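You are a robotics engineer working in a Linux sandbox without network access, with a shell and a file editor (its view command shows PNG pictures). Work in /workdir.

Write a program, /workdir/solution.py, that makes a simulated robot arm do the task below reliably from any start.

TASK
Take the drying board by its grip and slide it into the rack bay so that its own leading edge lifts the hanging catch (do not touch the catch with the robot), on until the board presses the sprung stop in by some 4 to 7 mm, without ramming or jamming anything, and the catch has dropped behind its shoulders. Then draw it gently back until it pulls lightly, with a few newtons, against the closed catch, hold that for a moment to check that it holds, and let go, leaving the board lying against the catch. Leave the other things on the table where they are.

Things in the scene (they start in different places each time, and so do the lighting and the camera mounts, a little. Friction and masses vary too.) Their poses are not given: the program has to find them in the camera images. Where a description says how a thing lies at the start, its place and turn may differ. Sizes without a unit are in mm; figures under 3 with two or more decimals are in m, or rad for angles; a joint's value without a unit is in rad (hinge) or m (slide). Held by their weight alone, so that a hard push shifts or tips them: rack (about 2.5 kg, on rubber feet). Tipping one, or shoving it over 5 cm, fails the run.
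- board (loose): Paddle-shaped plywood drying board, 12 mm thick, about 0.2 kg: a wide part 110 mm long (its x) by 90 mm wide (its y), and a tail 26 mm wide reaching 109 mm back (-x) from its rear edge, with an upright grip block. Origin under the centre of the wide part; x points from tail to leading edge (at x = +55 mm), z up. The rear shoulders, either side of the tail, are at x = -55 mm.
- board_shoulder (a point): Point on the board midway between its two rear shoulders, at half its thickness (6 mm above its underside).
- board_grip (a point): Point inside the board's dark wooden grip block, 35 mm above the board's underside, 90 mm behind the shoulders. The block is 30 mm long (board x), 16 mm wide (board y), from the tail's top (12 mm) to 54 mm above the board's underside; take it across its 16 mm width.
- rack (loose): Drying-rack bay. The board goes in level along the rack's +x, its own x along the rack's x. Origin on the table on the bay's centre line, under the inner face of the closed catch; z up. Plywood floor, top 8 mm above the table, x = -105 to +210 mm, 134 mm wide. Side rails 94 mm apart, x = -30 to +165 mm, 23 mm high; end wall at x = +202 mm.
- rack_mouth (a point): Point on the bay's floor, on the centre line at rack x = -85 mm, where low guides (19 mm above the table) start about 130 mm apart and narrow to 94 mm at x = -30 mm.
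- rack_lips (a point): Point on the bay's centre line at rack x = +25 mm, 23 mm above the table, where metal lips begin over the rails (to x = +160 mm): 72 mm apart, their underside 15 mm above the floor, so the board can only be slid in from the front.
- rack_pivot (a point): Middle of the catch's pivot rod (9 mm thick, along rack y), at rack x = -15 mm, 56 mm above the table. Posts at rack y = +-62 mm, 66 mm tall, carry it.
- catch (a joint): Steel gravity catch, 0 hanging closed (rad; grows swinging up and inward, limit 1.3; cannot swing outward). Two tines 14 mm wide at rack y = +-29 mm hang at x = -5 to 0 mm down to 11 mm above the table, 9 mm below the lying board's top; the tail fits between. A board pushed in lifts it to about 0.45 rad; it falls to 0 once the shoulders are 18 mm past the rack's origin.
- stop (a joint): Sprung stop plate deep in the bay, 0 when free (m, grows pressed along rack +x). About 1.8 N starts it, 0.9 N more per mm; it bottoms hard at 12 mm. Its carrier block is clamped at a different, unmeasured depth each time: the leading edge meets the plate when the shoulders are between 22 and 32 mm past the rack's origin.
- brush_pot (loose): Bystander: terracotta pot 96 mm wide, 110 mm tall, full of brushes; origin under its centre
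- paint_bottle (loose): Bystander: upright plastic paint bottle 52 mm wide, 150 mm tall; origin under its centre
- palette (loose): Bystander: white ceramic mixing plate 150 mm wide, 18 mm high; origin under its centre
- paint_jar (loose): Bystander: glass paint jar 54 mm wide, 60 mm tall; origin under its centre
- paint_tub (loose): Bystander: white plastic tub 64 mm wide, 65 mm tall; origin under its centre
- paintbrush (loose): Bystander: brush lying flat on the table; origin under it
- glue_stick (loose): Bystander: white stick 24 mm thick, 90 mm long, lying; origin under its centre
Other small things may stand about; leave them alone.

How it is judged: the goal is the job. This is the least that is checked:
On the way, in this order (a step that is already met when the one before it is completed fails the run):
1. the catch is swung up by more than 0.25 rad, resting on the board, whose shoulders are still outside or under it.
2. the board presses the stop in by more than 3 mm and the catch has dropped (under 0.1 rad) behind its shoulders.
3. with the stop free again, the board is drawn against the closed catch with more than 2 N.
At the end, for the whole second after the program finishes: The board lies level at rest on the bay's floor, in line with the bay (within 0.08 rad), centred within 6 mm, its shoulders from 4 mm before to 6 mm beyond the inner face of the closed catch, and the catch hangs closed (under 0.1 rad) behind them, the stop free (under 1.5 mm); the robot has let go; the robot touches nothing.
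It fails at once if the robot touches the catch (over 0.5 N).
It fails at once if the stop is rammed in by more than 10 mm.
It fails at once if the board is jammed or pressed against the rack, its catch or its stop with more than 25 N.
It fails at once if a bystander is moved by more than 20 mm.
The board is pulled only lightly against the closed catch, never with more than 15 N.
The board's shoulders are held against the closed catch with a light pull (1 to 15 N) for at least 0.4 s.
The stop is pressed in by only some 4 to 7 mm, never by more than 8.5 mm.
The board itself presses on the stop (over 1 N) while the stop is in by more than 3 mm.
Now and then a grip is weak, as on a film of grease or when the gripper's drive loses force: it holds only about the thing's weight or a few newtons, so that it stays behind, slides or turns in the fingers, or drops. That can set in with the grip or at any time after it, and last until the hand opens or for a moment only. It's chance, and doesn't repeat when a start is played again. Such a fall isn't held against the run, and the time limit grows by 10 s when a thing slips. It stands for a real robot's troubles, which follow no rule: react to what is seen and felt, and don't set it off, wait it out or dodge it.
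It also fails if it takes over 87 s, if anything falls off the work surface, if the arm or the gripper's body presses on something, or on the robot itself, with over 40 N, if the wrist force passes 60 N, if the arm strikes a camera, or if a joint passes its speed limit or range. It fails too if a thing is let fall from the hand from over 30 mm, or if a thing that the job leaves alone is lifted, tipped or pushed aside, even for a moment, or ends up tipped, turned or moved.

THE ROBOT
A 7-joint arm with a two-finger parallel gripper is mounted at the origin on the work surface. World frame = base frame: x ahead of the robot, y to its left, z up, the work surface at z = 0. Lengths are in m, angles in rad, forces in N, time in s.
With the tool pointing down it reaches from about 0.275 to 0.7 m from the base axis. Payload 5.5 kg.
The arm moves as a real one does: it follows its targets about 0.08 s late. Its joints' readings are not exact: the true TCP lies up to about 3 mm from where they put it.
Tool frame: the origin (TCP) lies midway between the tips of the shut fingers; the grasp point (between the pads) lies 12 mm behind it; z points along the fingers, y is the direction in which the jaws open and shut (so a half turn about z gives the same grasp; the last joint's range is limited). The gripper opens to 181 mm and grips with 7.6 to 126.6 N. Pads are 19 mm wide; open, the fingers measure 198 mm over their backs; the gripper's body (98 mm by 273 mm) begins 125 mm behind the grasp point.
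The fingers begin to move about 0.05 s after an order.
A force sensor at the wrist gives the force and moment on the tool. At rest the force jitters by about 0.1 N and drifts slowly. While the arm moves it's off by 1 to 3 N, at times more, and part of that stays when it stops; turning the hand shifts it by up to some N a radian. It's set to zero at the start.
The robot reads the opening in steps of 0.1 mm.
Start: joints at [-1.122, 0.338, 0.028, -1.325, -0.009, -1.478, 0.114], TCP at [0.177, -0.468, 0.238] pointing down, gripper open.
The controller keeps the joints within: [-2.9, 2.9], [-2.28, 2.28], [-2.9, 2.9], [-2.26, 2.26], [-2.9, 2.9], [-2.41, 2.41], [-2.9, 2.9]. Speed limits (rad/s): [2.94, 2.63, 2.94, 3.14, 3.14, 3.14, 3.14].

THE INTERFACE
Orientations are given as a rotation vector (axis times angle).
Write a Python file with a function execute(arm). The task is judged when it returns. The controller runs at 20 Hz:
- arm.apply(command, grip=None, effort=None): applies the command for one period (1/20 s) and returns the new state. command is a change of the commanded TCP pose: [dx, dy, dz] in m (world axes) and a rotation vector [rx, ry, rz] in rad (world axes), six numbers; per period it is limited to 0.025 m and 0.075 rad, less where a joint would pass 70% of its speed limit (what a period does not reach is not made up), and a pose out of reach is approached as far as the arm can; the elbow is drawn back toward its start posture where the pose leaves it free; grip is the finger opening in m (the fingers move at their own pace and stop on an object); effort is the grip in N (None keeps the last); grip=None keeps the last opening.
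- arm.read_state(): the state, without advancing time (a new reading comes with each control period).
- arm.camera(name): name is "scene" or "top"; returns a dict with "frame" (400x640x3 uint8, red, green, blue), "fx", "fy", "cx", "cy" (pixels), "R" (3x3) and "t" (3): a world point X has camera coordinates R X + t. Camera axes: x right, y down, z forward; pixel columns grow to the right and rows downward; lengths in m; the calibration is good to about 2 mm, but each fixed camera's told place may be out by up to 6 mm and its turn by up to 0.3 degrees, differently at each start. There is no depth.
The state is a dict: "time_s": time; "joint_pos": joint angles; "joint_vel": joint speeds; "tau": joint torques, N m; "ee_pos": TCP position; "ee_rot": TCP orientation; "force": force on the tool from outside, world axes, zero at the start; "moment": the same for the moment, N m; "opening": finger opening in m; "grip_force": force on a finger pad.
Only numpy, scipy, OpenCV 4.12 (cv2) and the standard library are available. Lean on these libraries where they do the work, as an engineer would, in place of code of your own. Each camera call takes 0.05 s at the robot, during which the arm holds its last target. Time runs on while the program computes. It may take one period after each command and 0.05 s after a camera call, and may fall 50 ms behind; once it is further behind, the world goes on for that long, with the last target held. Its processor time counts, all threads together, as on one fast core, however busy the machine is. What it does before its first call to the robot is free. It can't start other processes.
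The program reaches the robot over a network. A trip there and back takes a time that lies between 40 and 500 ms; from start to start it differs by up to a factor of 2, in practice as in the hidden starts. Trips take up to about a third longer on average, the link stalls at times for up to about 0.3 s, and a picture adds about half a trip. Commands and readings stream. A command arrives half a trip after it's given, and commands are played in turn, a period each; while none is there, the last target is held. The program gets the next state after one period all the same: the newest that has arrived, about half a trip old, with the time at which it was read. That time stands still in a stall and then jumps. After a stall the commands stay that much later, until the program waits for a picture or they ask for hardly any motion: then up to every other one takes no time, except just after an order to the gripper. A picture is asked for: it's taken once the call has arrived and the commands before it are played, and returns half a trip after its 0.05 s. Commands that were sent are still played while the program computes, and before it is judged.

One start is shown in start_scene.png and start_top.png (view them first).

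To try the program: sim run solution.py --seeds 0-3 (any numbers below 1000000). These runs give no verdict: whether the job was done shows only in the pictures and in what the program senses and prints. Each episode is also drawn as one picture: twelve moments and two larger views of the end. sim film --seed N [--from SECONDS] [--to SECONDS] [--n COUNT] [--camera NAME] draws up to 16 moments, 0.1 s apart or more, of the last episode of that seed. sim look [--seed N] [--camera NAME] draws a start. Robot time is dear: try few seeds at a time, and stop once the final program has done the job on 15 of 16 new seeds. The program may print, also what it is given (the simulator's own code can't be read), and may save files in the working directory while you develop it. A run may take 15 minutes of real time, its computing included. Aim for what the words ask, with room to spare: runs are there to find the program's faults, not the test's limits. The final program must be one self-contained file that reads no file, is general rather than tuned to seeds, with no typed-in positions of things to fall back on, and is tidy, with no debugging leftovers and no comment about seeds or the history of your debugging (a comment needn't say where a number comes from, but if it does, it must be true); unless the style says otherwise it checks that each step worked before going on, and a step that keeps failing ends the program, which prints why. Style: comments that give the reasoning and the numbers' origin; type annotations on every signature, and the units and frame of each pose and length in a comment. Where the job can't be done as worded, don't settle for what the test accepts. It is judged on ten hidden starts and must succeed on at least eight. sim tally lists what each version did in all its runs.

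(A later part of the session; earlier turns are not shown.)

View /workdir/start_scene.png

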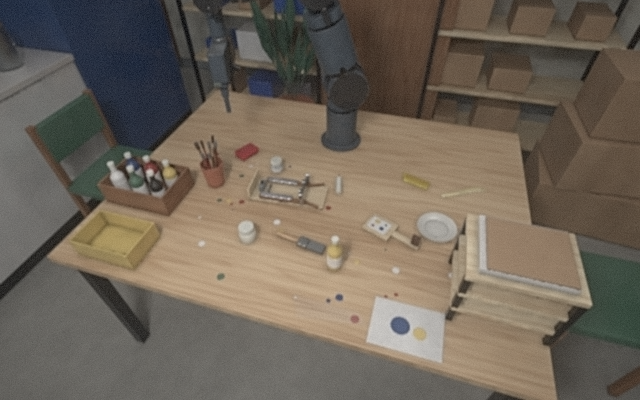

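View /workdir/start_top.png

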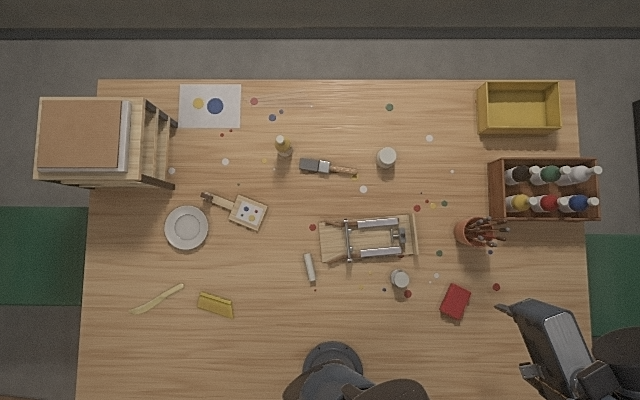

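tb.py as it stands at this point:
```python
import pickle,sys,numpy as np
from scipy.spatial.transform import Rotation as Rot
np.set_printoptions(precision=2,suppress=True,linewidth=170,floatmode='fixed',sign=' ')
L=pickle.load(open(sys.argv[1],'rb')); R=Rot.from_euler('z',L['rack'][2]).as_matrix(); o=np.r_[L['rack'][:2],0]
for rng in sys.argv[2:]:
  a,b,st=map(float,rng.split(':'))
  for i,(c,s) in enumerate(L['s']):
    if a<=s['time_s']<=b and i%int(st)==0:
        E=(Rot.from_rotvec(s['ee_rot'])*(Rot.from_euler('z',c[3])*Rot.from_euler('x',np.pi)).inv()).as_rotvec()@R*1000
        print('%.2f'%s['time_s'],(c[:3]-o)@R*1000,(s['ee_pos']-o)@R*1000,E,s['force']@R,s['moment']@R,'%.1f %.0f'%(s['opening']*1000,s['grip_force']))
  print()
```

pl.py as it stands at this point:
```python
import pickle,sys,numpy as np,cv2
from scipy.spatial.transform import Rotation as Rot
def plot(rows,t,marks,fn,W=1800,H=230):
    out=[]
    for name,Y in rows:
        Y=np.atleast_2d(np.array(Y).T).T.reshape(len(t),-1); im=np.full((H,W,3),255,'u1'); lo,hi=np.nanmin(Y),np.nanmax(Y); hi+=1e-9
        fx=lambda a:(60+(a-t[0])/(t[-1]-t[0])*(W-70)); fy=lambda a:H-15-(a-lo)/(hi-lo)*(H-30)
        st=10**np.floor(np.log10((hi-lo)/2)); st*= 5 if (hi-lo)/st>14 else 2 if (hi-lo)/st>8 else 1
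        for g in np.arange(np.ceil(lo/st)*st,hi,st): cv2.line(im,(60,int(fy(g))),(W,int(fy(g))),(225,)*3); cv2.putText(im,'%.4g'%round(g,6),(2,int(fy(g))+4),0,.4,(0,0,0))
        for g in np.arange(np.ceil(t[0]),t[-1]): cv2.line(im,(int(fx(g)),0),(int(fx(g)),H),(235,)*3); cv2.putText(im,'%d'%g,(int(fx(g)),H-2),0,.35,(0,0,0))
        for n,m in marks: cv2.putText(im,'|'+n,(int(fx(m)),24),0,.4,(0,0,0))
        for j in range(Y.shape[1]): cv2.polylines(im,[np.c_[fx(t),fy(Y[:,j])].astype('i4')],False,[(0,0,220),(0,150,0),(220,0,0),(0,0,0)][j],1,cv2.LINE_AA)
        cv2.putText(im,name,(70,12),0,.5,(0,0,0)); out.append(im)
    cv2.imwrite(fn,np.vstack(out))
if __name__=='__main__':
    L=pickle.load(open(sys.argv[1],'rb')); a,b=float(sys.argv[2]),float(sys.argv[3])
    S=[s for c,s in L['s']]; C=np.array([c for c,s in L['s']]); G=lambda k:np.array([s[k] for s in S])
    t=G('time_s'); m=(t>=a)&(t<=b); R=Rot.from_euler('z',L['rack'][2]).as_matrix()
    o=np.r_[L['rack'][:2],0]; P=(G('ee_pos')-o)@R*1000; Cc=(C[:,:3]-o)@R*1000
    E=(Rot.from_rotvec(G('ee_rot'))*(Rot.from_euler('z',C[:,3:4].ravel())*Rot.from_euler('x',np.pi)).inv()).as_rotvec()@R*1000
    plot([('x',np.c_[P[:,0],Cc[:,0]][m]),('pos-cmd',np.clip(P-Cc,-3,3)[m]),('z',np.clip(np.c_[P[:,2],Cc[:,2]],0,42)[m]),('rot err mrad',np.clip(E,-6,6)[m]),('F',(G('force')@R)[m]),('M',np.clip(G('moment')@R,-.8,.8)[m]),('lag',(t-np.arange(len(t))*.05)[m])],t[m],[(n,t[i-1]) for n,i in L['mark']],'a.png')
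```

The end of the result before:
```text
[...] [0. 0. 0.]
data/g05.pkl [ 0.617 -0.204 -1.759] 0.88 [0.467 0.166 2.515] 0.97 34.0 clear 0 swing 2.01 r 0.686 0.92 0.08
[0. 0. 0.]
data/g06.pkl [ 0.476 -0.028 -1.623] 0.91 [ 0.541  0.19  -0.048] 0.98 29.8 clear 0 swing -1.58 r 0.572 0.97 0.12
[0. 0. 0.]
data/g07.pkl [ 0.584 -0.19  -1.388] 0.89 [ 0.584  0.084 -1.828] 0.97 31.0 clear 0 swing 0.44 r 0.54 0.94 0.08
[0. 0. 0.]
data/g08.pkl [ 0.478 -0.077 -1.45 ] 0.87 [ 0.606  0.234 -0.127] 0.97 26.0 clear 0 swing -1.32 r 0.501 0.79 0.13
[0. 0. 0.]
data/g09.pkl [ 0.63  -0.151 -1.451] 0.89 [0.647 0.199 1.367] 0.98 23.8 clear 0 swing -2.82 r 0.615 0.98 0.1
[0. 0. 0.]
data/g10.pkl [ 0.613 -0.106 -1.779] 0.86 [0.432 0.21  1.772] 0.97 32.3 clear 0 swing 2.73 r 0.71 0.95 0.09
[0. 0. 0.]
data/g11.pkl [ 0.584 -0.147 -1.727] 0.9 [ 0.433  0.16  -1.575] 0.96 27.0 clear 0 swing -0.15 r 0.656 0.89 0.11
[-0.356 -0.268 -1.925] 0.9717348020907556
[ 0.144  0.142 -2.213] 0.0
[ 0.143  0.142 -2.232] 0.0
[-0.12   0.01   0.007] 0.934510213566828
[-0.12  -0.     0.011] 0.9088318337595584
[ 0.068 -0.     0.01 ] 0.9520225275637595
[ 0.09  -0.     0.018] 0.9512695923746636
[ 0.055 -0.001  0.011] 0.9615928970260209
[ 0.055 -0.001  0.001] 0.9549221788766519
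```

```bash
cd /workdir; sim run dev.py --seeds 1-3
```

```text
seed 1: ran (56.09 s, 0.57 s of it while the program computed)
  peaks (forces smoothed over 0.04 s; joint_speed as a share of its limit): {'wrist_N': 14.79, 'joint_speed': 0.26}
  printed:
    setback at 11.2 s: the board has turned in the fingers
    setback at 19.4 s: the board has turned in the fingers
    stop pressed 5.3 mm by travel, 5.1 mm by force; felt at 27.4 mm, seen at 27.8 mm
    catch held 5.7 N with the shoulders at -0.1 mm
    done: shoulders seen -0.5 mm from the catch, 0.9 mm off centre, turned -0.006 rad
    logs/r59211391.pkl trip 0.20 floor-table 9.3 hold [-0.1464  0.0038  3.1195]
    __init__@0.0 fetch@0.4 let_go@11.2 survey@13.6 fetch@14.8 let_go@19.4 survey@21.9 fetch@23.1 line_up@27.5 slide@28.6 find_floor@33.2 press_stop@36.5 test_catch@46.3 survey@52.2
seed 2: ran (62.85 s, 0.69 s of it while the program computed)
  peaks (forces smoothed over 0.04 s; joint_speed as a share of its limit): {'wrist_N': 6.71, 'joint_speed': 0.65}
  printed:
    setback at 8.9 s: the gripper has lost its force
    stop pressed 5.4 mm by travel, 5.2 mm by force; felt at 25.1 mm, seen at 27.0 mm
    catch held 5.7 N with the shoulders at -0.3 mm
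    done: shoulders seen 0.8 mm from the catch, -0.0 mm off centre, turned -0.002 rad
    logs/r49871870.pkl trip 0.26 floor-table 9.3 hold [-0.1526 -0.0062 -3.1386]
    __init__@0.0 fetch@0.5 let_go@9.0 survey@10.3 fetch@17.6 line_up@31.8 slide@33.9 find_floor@38.9 press_stop@42.4 test_catch@52.7 survey@59.0
seed 3: ran (43.63 s, 0.39 s of it while the program computed)
  peaks (forces smoothed over 0.04 s; joint_speed as a share of its limit): {'wrist_N': 6.64, 'joint_speed': 0.25}
  printed:
    stop pressed 5.2 mm by travel, 4.8 mm by force; felt at 28.8 mm, seen at 30.8 mm
    catch held 5.7 N with the shoulders at -0.7 mm
    done: shoulders seen 0.4 mm from the catch, -0.1 mm off centre, turned -0.003 rad
    logs/r48051228.pkl trip 0.20 floor-table 8.9 hold [-0.1494  0.0003 -0.0043]
    __init__@0.0 fetch@0.4 line_up@13.4 slide@14.5 find_floor@19.2 press_stop@22.7 test_catch@32.7 survey@39.8
seed 1 drawn, picture: /workdir/pics/film_16_1.png
seed 2 drawn, picture: /workdir/pics/film_16_2.png
seed 3 drawn, picture: /workdir/pics/film_16_3.png
3 run
```

```bash
cd /workdir; sed -i "s/('lag',(t-np.arange(len(t))\*.05)\[m\])/('pitchM',np.clip(Rot.from_rotvec(G('ee_rot')).apply(G('moment'),inverse=True)[:,1],-.5,.5)[m]),('grip',np.c_[G('grip_force'),G('opening')*1000].clip(0,90)[m])/; s/,'a.png')/,sys.argv[4] if len(sys.argv)>4 else 'a.png')/; s/0,42)/0,60)/" pl.py; python3 pl.py logs/r59211391.pkl 0 60 a.png;python3 pl.py logs/r49871870.pkl 0 70 b.png
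```

View /workdir/a.png

View /workdir/b.png

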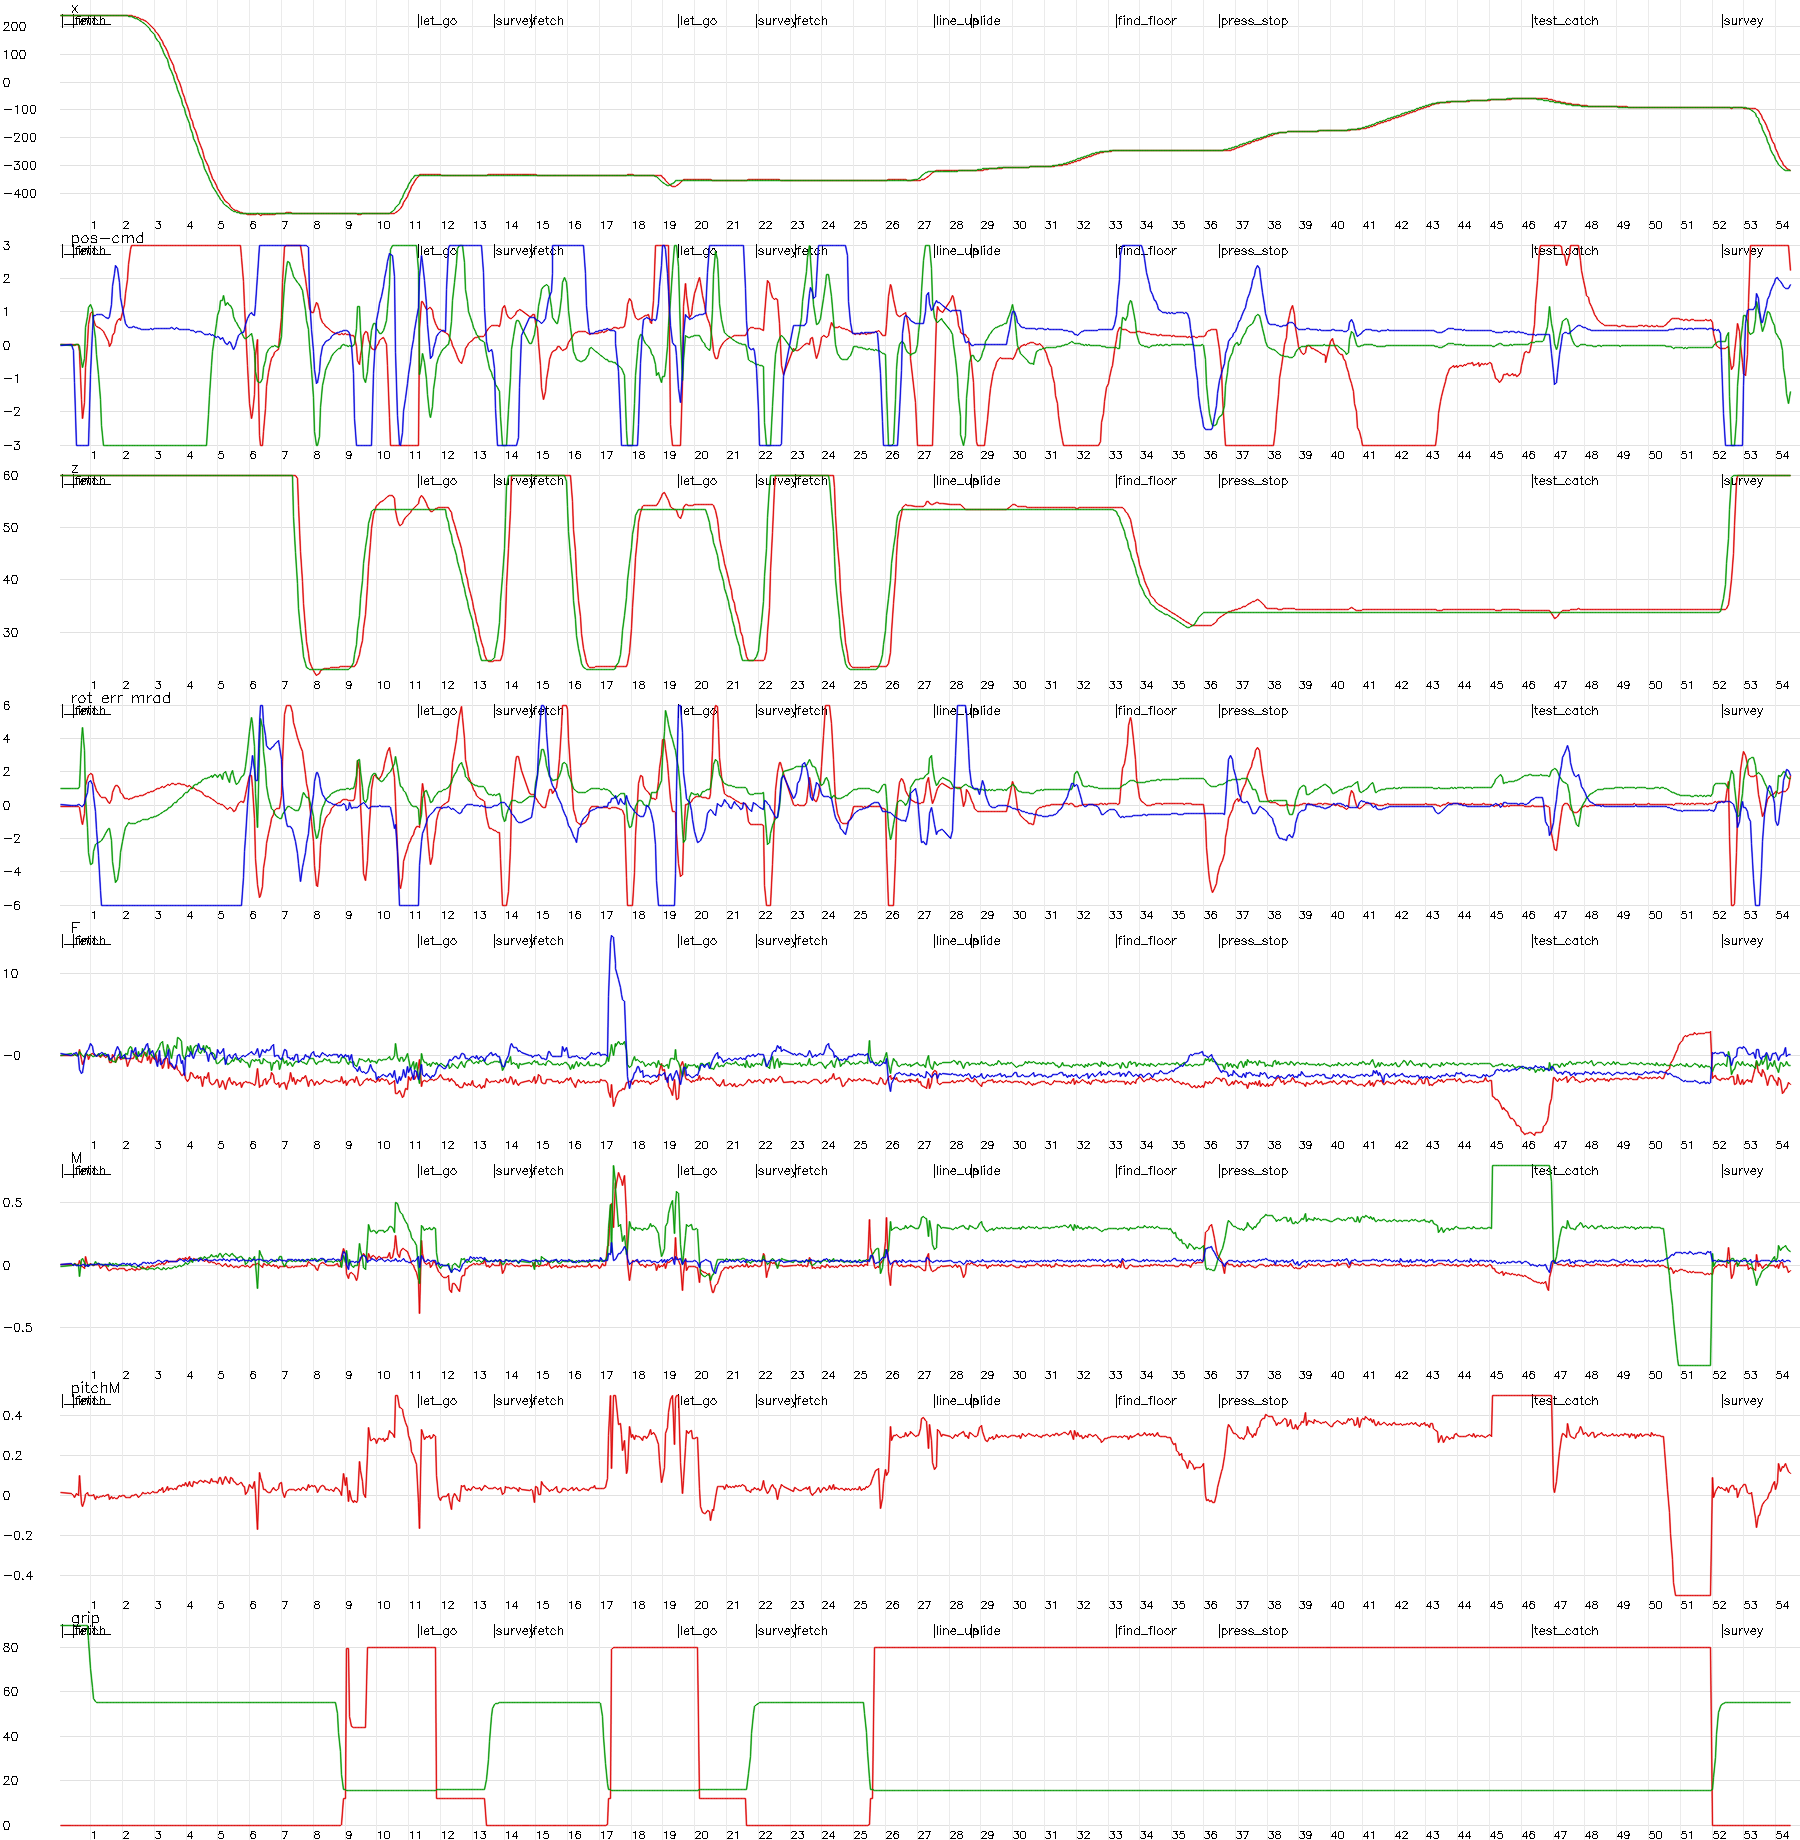

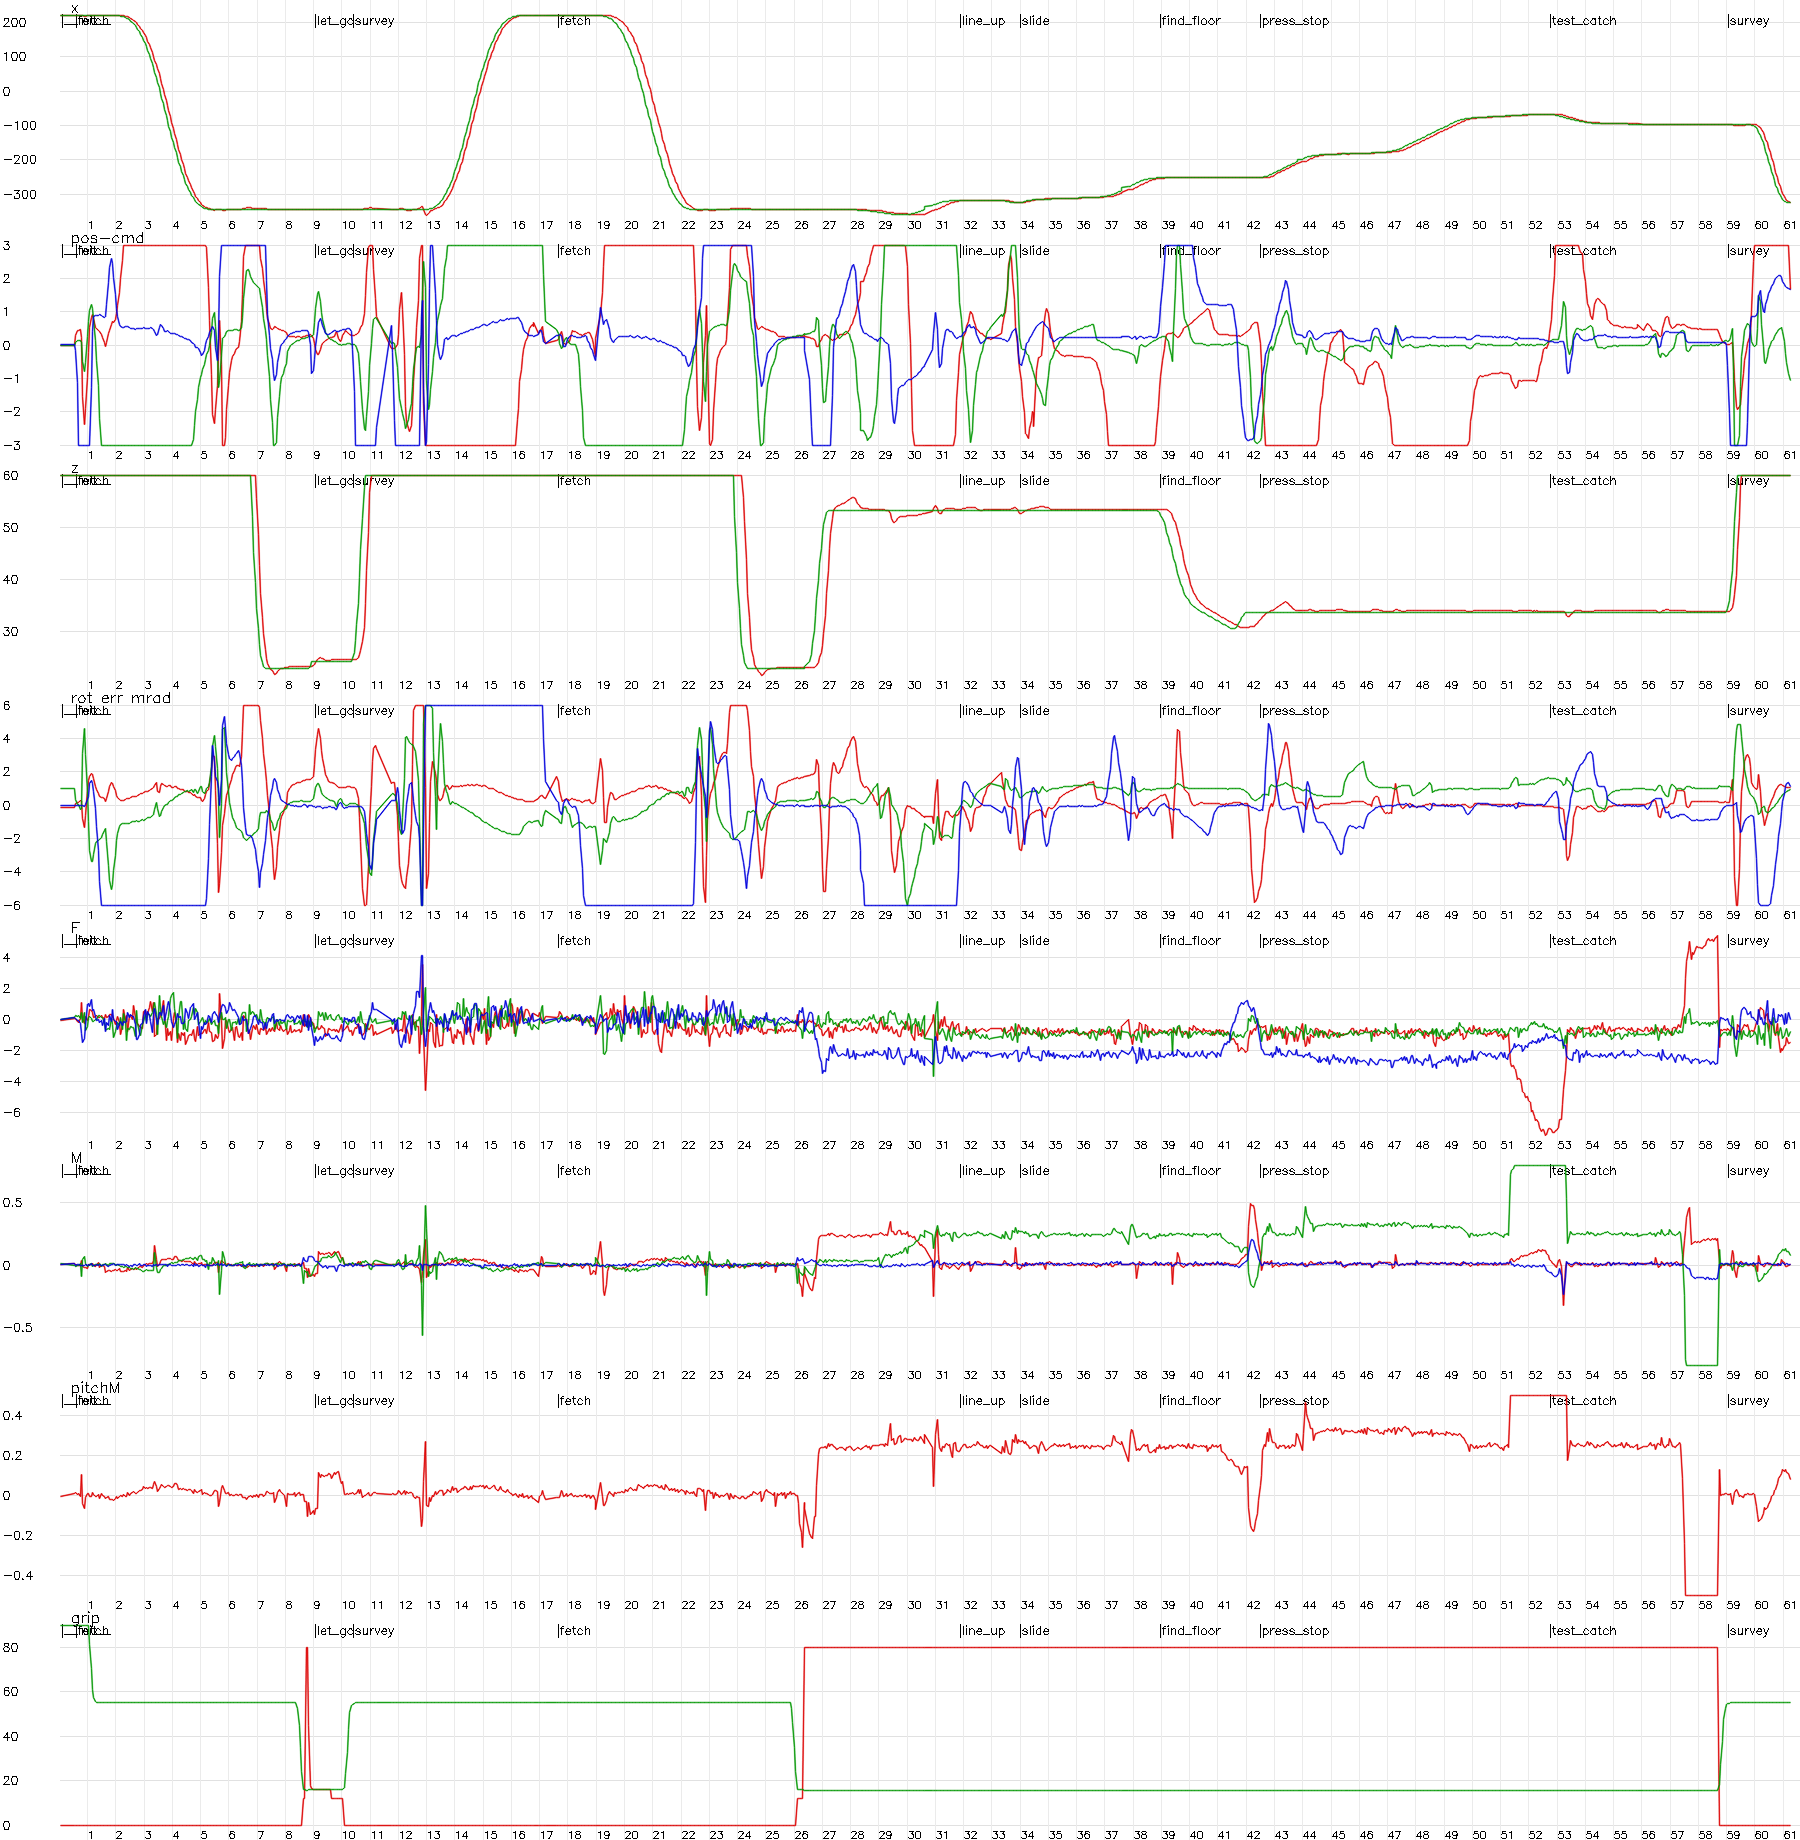

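```bash
cd /workdir; python3 - <<'E'
import pickle,numpy as np
from scipy.spatial.transform import Rotation as Rot
np.set_printoptions(precision=2,suppress=True,linewidth=170)
L=pickle.load(open('logs/r49871870.pkl','rb'))
for c,s in L['s']:
    if 11.6<s['time_s']<13.4: print('%.2f'%s['time_s'],s['ee_pos'],s['joint_pos'],s['joint_vel'])
L=pickle.load(open('logs/e00.pkl','rb'))
print([(round(s['time_s'],1),round(Rot.from_rotvec(s['ee_rot']).apply(s['moment'],inverse=True)[1],2)) for c,s in L['s'][110:270:6]])
E
python3 tb.py logs/r59211391.pkl 8.9:9.9:1 | cut -c1-200
```

```text
11.75 [0.66 0.19 0.09] [ 0.26  0.82  0.23 -0.94 -0.17 -1.4   0.14] [-0.  0. -0.  0.  0. -0.  0.]
11.80 [0.66 0.19 0.09] [ 0.26  0.82  0.23 -0.94 -0.17 -1.4   0.14] [ 0. -0.  0. -0. -0. -0.  0.]
11.85 [0.66 0.19 0.09] [ 0.26  0.82  0.23 -0.94 -0.17 -1.4   0.14] [ 0. -0.  0.  0.  0.  0.  0.]
11.89 [0.66 0.19 0.09] [ 0.26  0.82  0.23 -0.94 -0.17 -1.4   0.14] [ 0.01 -0.    0.    0.02 -0.   -0.04  0.  ]
11.95 [0.66 0.19 0.09] [ 0.26  0.82  0.23 -0.93 -0.17 -1.41  0.14] [ 0.01 -0.    0.    0.07 -0.   -0.1  -0.  ]
12.00 [0.66 0.19 0.09] [ 0.26  0.82  0.23 -0.93 -0.17 -1.41  0.14] [ 0.   -0.01  0.    0.13  0.   -0.18 -0.01]
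12.05 [0.65 0.19 0.09] [ 0.26  0.82  0.23 -0.92 -0.17 -1.42  0.14] [-0.   -0.04 -0.    0.2   0.   -0.26 -0.01]
12.10 [0.65 0.19 0.1 ] [ 0.26  0.81  0.23 -0.91 -0.17 -1.44  0.14] [ 0.   -0.07  0.04  0.28 -0.   -0.36 -0.01]
12.15 [0.65 0.19 0.11] [ 0.26  0.81  0.24 -0.89 -0.17 -1.46  0.14] [-0.   -0.09  0.08  0.37  0.   -0.45 -0.01]
12.20 [0.65 0.19 0.12] [ 0.26  0.81  0.24 -0.87 -0.17 -1.48  0.14] [-0.   -0.09  0.12  0.45 -0.   -0.54 -0.  ]
12.25 [0.65 0.19 0.13] [ 0.26  0.8   0.25 -0.85 -0.17 -1.51  0.14] [-0.   -0.09  0.14  0.55 -0.07 -0.63 -0.01]
12.30 [0.65 0.19 0.14] [ 0.26  0.8   0.26 -0.82 -0.18 -1.55  0.14] [ 0.   -0.07  0.17  0.65 -0.12 -0.72 -0.  ]
12.35 [0.65 0.19 0.15] [ 0.26  0.79  0.27 -0.78 -0.18 -1.59  0.14] [-0.   -0.04  0.21  0.75 -0.15 -0.8  -0.01]
12.40 [0.65 0.19 0.17] [ 0.26  0.79  0.28 -0.74 -0.19 -1.63  0.14] [-0.   -0.01  0.24  0.85 -0.19 -0.86 -0.01]
12.45 [0.65 0.19 0.18] [ 0.26  0.79  0.29 -0.7  -0.2  -1.67  0.14] [-0.   -0.    0.29  0.95 -0.24 -0.92 -0.01]
12.50 [0.65 0.19 0.2 ] [ 0.26  0.79  0.31 -0.65 -0.22 -1.72  0.14] [ 0.    0.03  0.33  1.05 -0.3  -0.96 -0.02]
12.54 [0.66 0.19 0.21] [ 0.26  0.8   0.32 -0.6  -0.23 -1.76  0.14] [ 0.01  0.09  0.36  1.13 -0.35 -0.99 -0.04]
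12.60 [0.66 0.19 0.23] [ 0.26  0.8   0.34 -0.53 -0.25 -1.82  0.14] [ 0.05  0.19  0.43  1.22 -0.45 -1.01 -0.06]
12.65 [0.66 0.19 0.24] [ 0.26  0.82  0.37 -0.47 -0.28 -1.87  0.13] [ 0.08  0.28  0.5   1.3  -0.57 -1.03 -0.09]
12.70 [0.66 0.19 0.25] [ 0.27  0.83  0.4  -0.4  -0.31 -1.92  0.13] [ 0.11  0.35  0.61  1.39 -0.74 -1.05 -0.12]
12.74 [0.66 0.19 0.26] [ 0.27  0.85  0.42 -0.34 -0.35 -1.96  0.12] [ 0.13  0.41  0.8   1.47 -1.02 -1.07 -0.17]
12.80 [0.66 0.18 0.27] [ 0.28  0.87  0.49 -0.26 -0.43 -2.03  0.11] [ 0.03  0.38  1.45  1.31 -1.71 -0.97 -0.13]
12.85 [0.66 0.18 0.27] [ 0.28  0.89  0.58 -0.21 -0.52 -2.06  0.11] [-0.16  0.14  1.92  0.46 -1.58 -0.47  0.  ]
12.89 [0.66 0.19 0.27] [ 0.27  0.89  0.65 -0.21 -0.57 -2.07  0.11] [-0.28 -0.07  1.73 -0.2  -0.92 -0.1   0.13]
12.95 [0.66 0.2  0.27] [ 0.25  0.88  0.73 -0.23 -0.6  -2.08  0.12] [-0.27 -0.21  0.86 -0.51 -0.29 -0.    0.16]
13.00 [0.65 0.21 0.27] [ 0.24  0.87  0.76 -0.26 -0.61 -2.07  0.13] [-0.21 -0.23  0.23 -0.49 -0.07  0.06  0.15]
13.05 [0.65 0.2  0.27] [ 0.23  0.86  0.76 -0.28 -0.61 -2.07  0.14] [-0.17 -0.21 -0.01 -0.39 -0.01  0.13  0.13]
13.10 [0.65 0.2  0.27] [ 0.22  0.85  0.76 -0.3  -0.61 -2.06  0.14] [-0.14 -0.16  0.   -0.3  -0.    0.11  0.11]
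13.15 [0.65 0.19 0.27] [ 0.21  0.84  0.76 -0.31 -0.61 -2.06  0.15] [-0.13 -0.11  0.01 -0.26  0.    0.12  0.12]
13.20 [0.65 0.19 0.27] [ 0.21  0.83  0.76 -0.32 -0.61 -2.05  0.15] [-0.12 -0.08  0.04 -0.25 -0.    0.11  0.09]
13.25 [0.66 0.19 0.27] [ 0.2   0.83  0.76 -0.34 -0.61 -2.05  0.16] [-0.12 -0.06  0.05 -0.24 -0.    0.11  0.08]
13.30 [0.66 0.19 0.27] [ 0.2   0.83  0.76 -0.35 -0.61 -2.04  0.16] [-0.12 -0.06  0.02 -0.23  0.    0.1   0.07]
13.35 [0.66 0.19 0.27] [ 0.19  0.83  0.76 -0.36 -0.61 -2.04  0.17] [-0.12 -0.06 -0.   -0.21  0.1   0.1   0.07]
[(6.0, np.float64(-0.05)), (6.3, np.float64(-0.06)), (6.9, np.float64(-0.03)), (7.2, np.float64(-0.41)), (7.5, np.float64(-0.64)), (7.8, np.float64(-0.64)), (8.4, np.float64(-0.65)), (8.7, np.float64(0.13)), (9.0, np.float64(0.14)), (9.3, np.float64(0.13)), (9.6, np.float64(0.13)), (9.9, np.float64(0.13)), (10.2, np.float64(0.11)), (10.5, np.float64(0.11)), (10.8, np.float64(0.09)), (11.1, np.float64(0.07)), (11.4, np.float64(0.08)), (11.7, np.float64(0.06)), (12.0, np.float64(0.05)), (12.3, np.float64(0.05)), (12.6, np.float64(0.07)), (12.9, np.float64(0.04)), (13.2, np.float64(-0.0)), (13.5, np.float64(0.08)), (14.1, np.float64(0.12)), (14.4, np.float64(0.07)), (14.7, np.float64(0.06))]
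8.94 [-472.67   96.72   23.00] [-472.35   96.73   23.43] [ 0.35  0.96  0.10] [-3.37 -0.29 -0.19] [ 0.14  0.07  0.11] 16.1 12
9.00 [-472.67   96.72   23.00] [-472.34   96.72   23.42] [ 0.31  0.95 -0.04] [-3.05 -0.42  0.14] [ 0.08  0.02  0.09] 16.1 12
9.04 [-472.67   96.72   23.00] [-472.37   96.72   23.43] [ 0.31  1.00 -0.31] [-3.66 -0.77 -0.06] [-0.07  0.11  0.00] 15.4 80
9.10 [-472.67   96.72   23.00] [-472.37   96.69   23.41] [ 0.25  1.01 -0.24] [-3.15 -1.14  0.03] [-0.11 -0.01 -0.03] 15.4 80
9.15 [-472.67   96.72   23.06] [-472.35   96.70   23.41] [ 0.28  0.93  0.15] [-3.01 -0.79 -0.58] [-0.07  0.04  0.02] 15.7 49
9.20 [-472.67   96.72   23.41] [-472.38   96.69   23.42] [ 0.25  1.00 -0.22] [-2.99 -0.90  0.07] [-0.06 -0.00  0.03] 15.7 44
9.25 [-472.67   96.72   24.26] [-472.37   96.70   23.42] [ 0.26  1.01 -0.13] [-2.97 -0.72 -1.35] [-0.08 -0.02  0.03] 15.7 44
9.29 [-472.67   96.72   25.70] [-472.45   96.77   23.50] [ 0.41  1.18 -0.14] [-3.30 -1.12 -1.51] [-0.08 -0.00  0.02] 15.7 44
9.35 [-472.67   96.72   27.73] [-472.73   97.21   23.99] [ 1.33  1.78 -0.13] [-2.60 -1.37 -1.69] [-0.13 -0.00  0.02] 15.7 44
9.39 [-472.67   96.72   30.29] [-473.13   97.89   24.63] [ 2.65  2.66 -0.14] [-2.98 -1.16 -1.97] [-0.10 -0.00  0.02] 15.7 44
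9.45 [-472.67   96.72   33.28] [-473.27   97.87   25.86] [ 2.16  2.75 -0.05] [-3.73 -0.39 -1.39] [ 0.03  0.17  0.03] 15.7 44
9.49 [-472.67   96.72   36.53] [-473.00   97.15   26.93] [ 0.10  1.99  0.01] [-3.62 -0.53 -1.87] [ 0.05  0.11  0.06] 15.7 44
9.54 [-472.67   96.72   39.88] [-472.67   96.30   28.44] [-2.43  1.05  0.11] [-3.45 -0.45 -2.14] [ 0.07  0.05  0.08] 15.7 44
9.59 [-472.67   96.72   43.14] [-472.40   95.74   30.76] [-4.10  0.36  0.13] [-3.17 -0.58 -1.97] [ 0.09 -0.02  0.08] 15.7 44
9.63 [-472.67   96.72   46.12] [-472.28   95.59   33.48] [-4.50  0.13  0.05] [-2.88 -0.79 -2.22] [ 0.07 -0.04  0.07] 15.7 44
9.70 [-472.67   96.72   48.69] [-472.31   95.92   38.95] [-3.36  0.39 -0.16] [-2.84 -0.58 -2.11] [ 0.04  0.20  0.02] 15.4 80
9.74 [-472.67   96.72   50.72] [-472.52   96.32   42.53] [-2.03  0.97 -0.23] [-3.09 -0.40 -1.88] [ 0.09  0.32  0.03] 15.4 80
9.80 [-472.67   96.72   52.15] [-472.70   96.86   47.14] [-0.16  1.47 -0.13] [-2.85 -0.83 -1.15] [ 0.06  0.27  0.04] 15.4 80
9.84 [-472.67   96.72   53.00] [-472.78   97.16   49.83] [ 0.91  1.73 -0.10] [-3.01 -0.56 -1.51] [ 0.07  0.27  0.05] 15.4 80
9.90 [-472.67   96.72   53.36] [-472.82   97.36   52.49] [ 1.72  1.90 -0.11] [-3.12 -0.78 -1.90] [ 0.07  0.27  0.04] 15.4 80
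```

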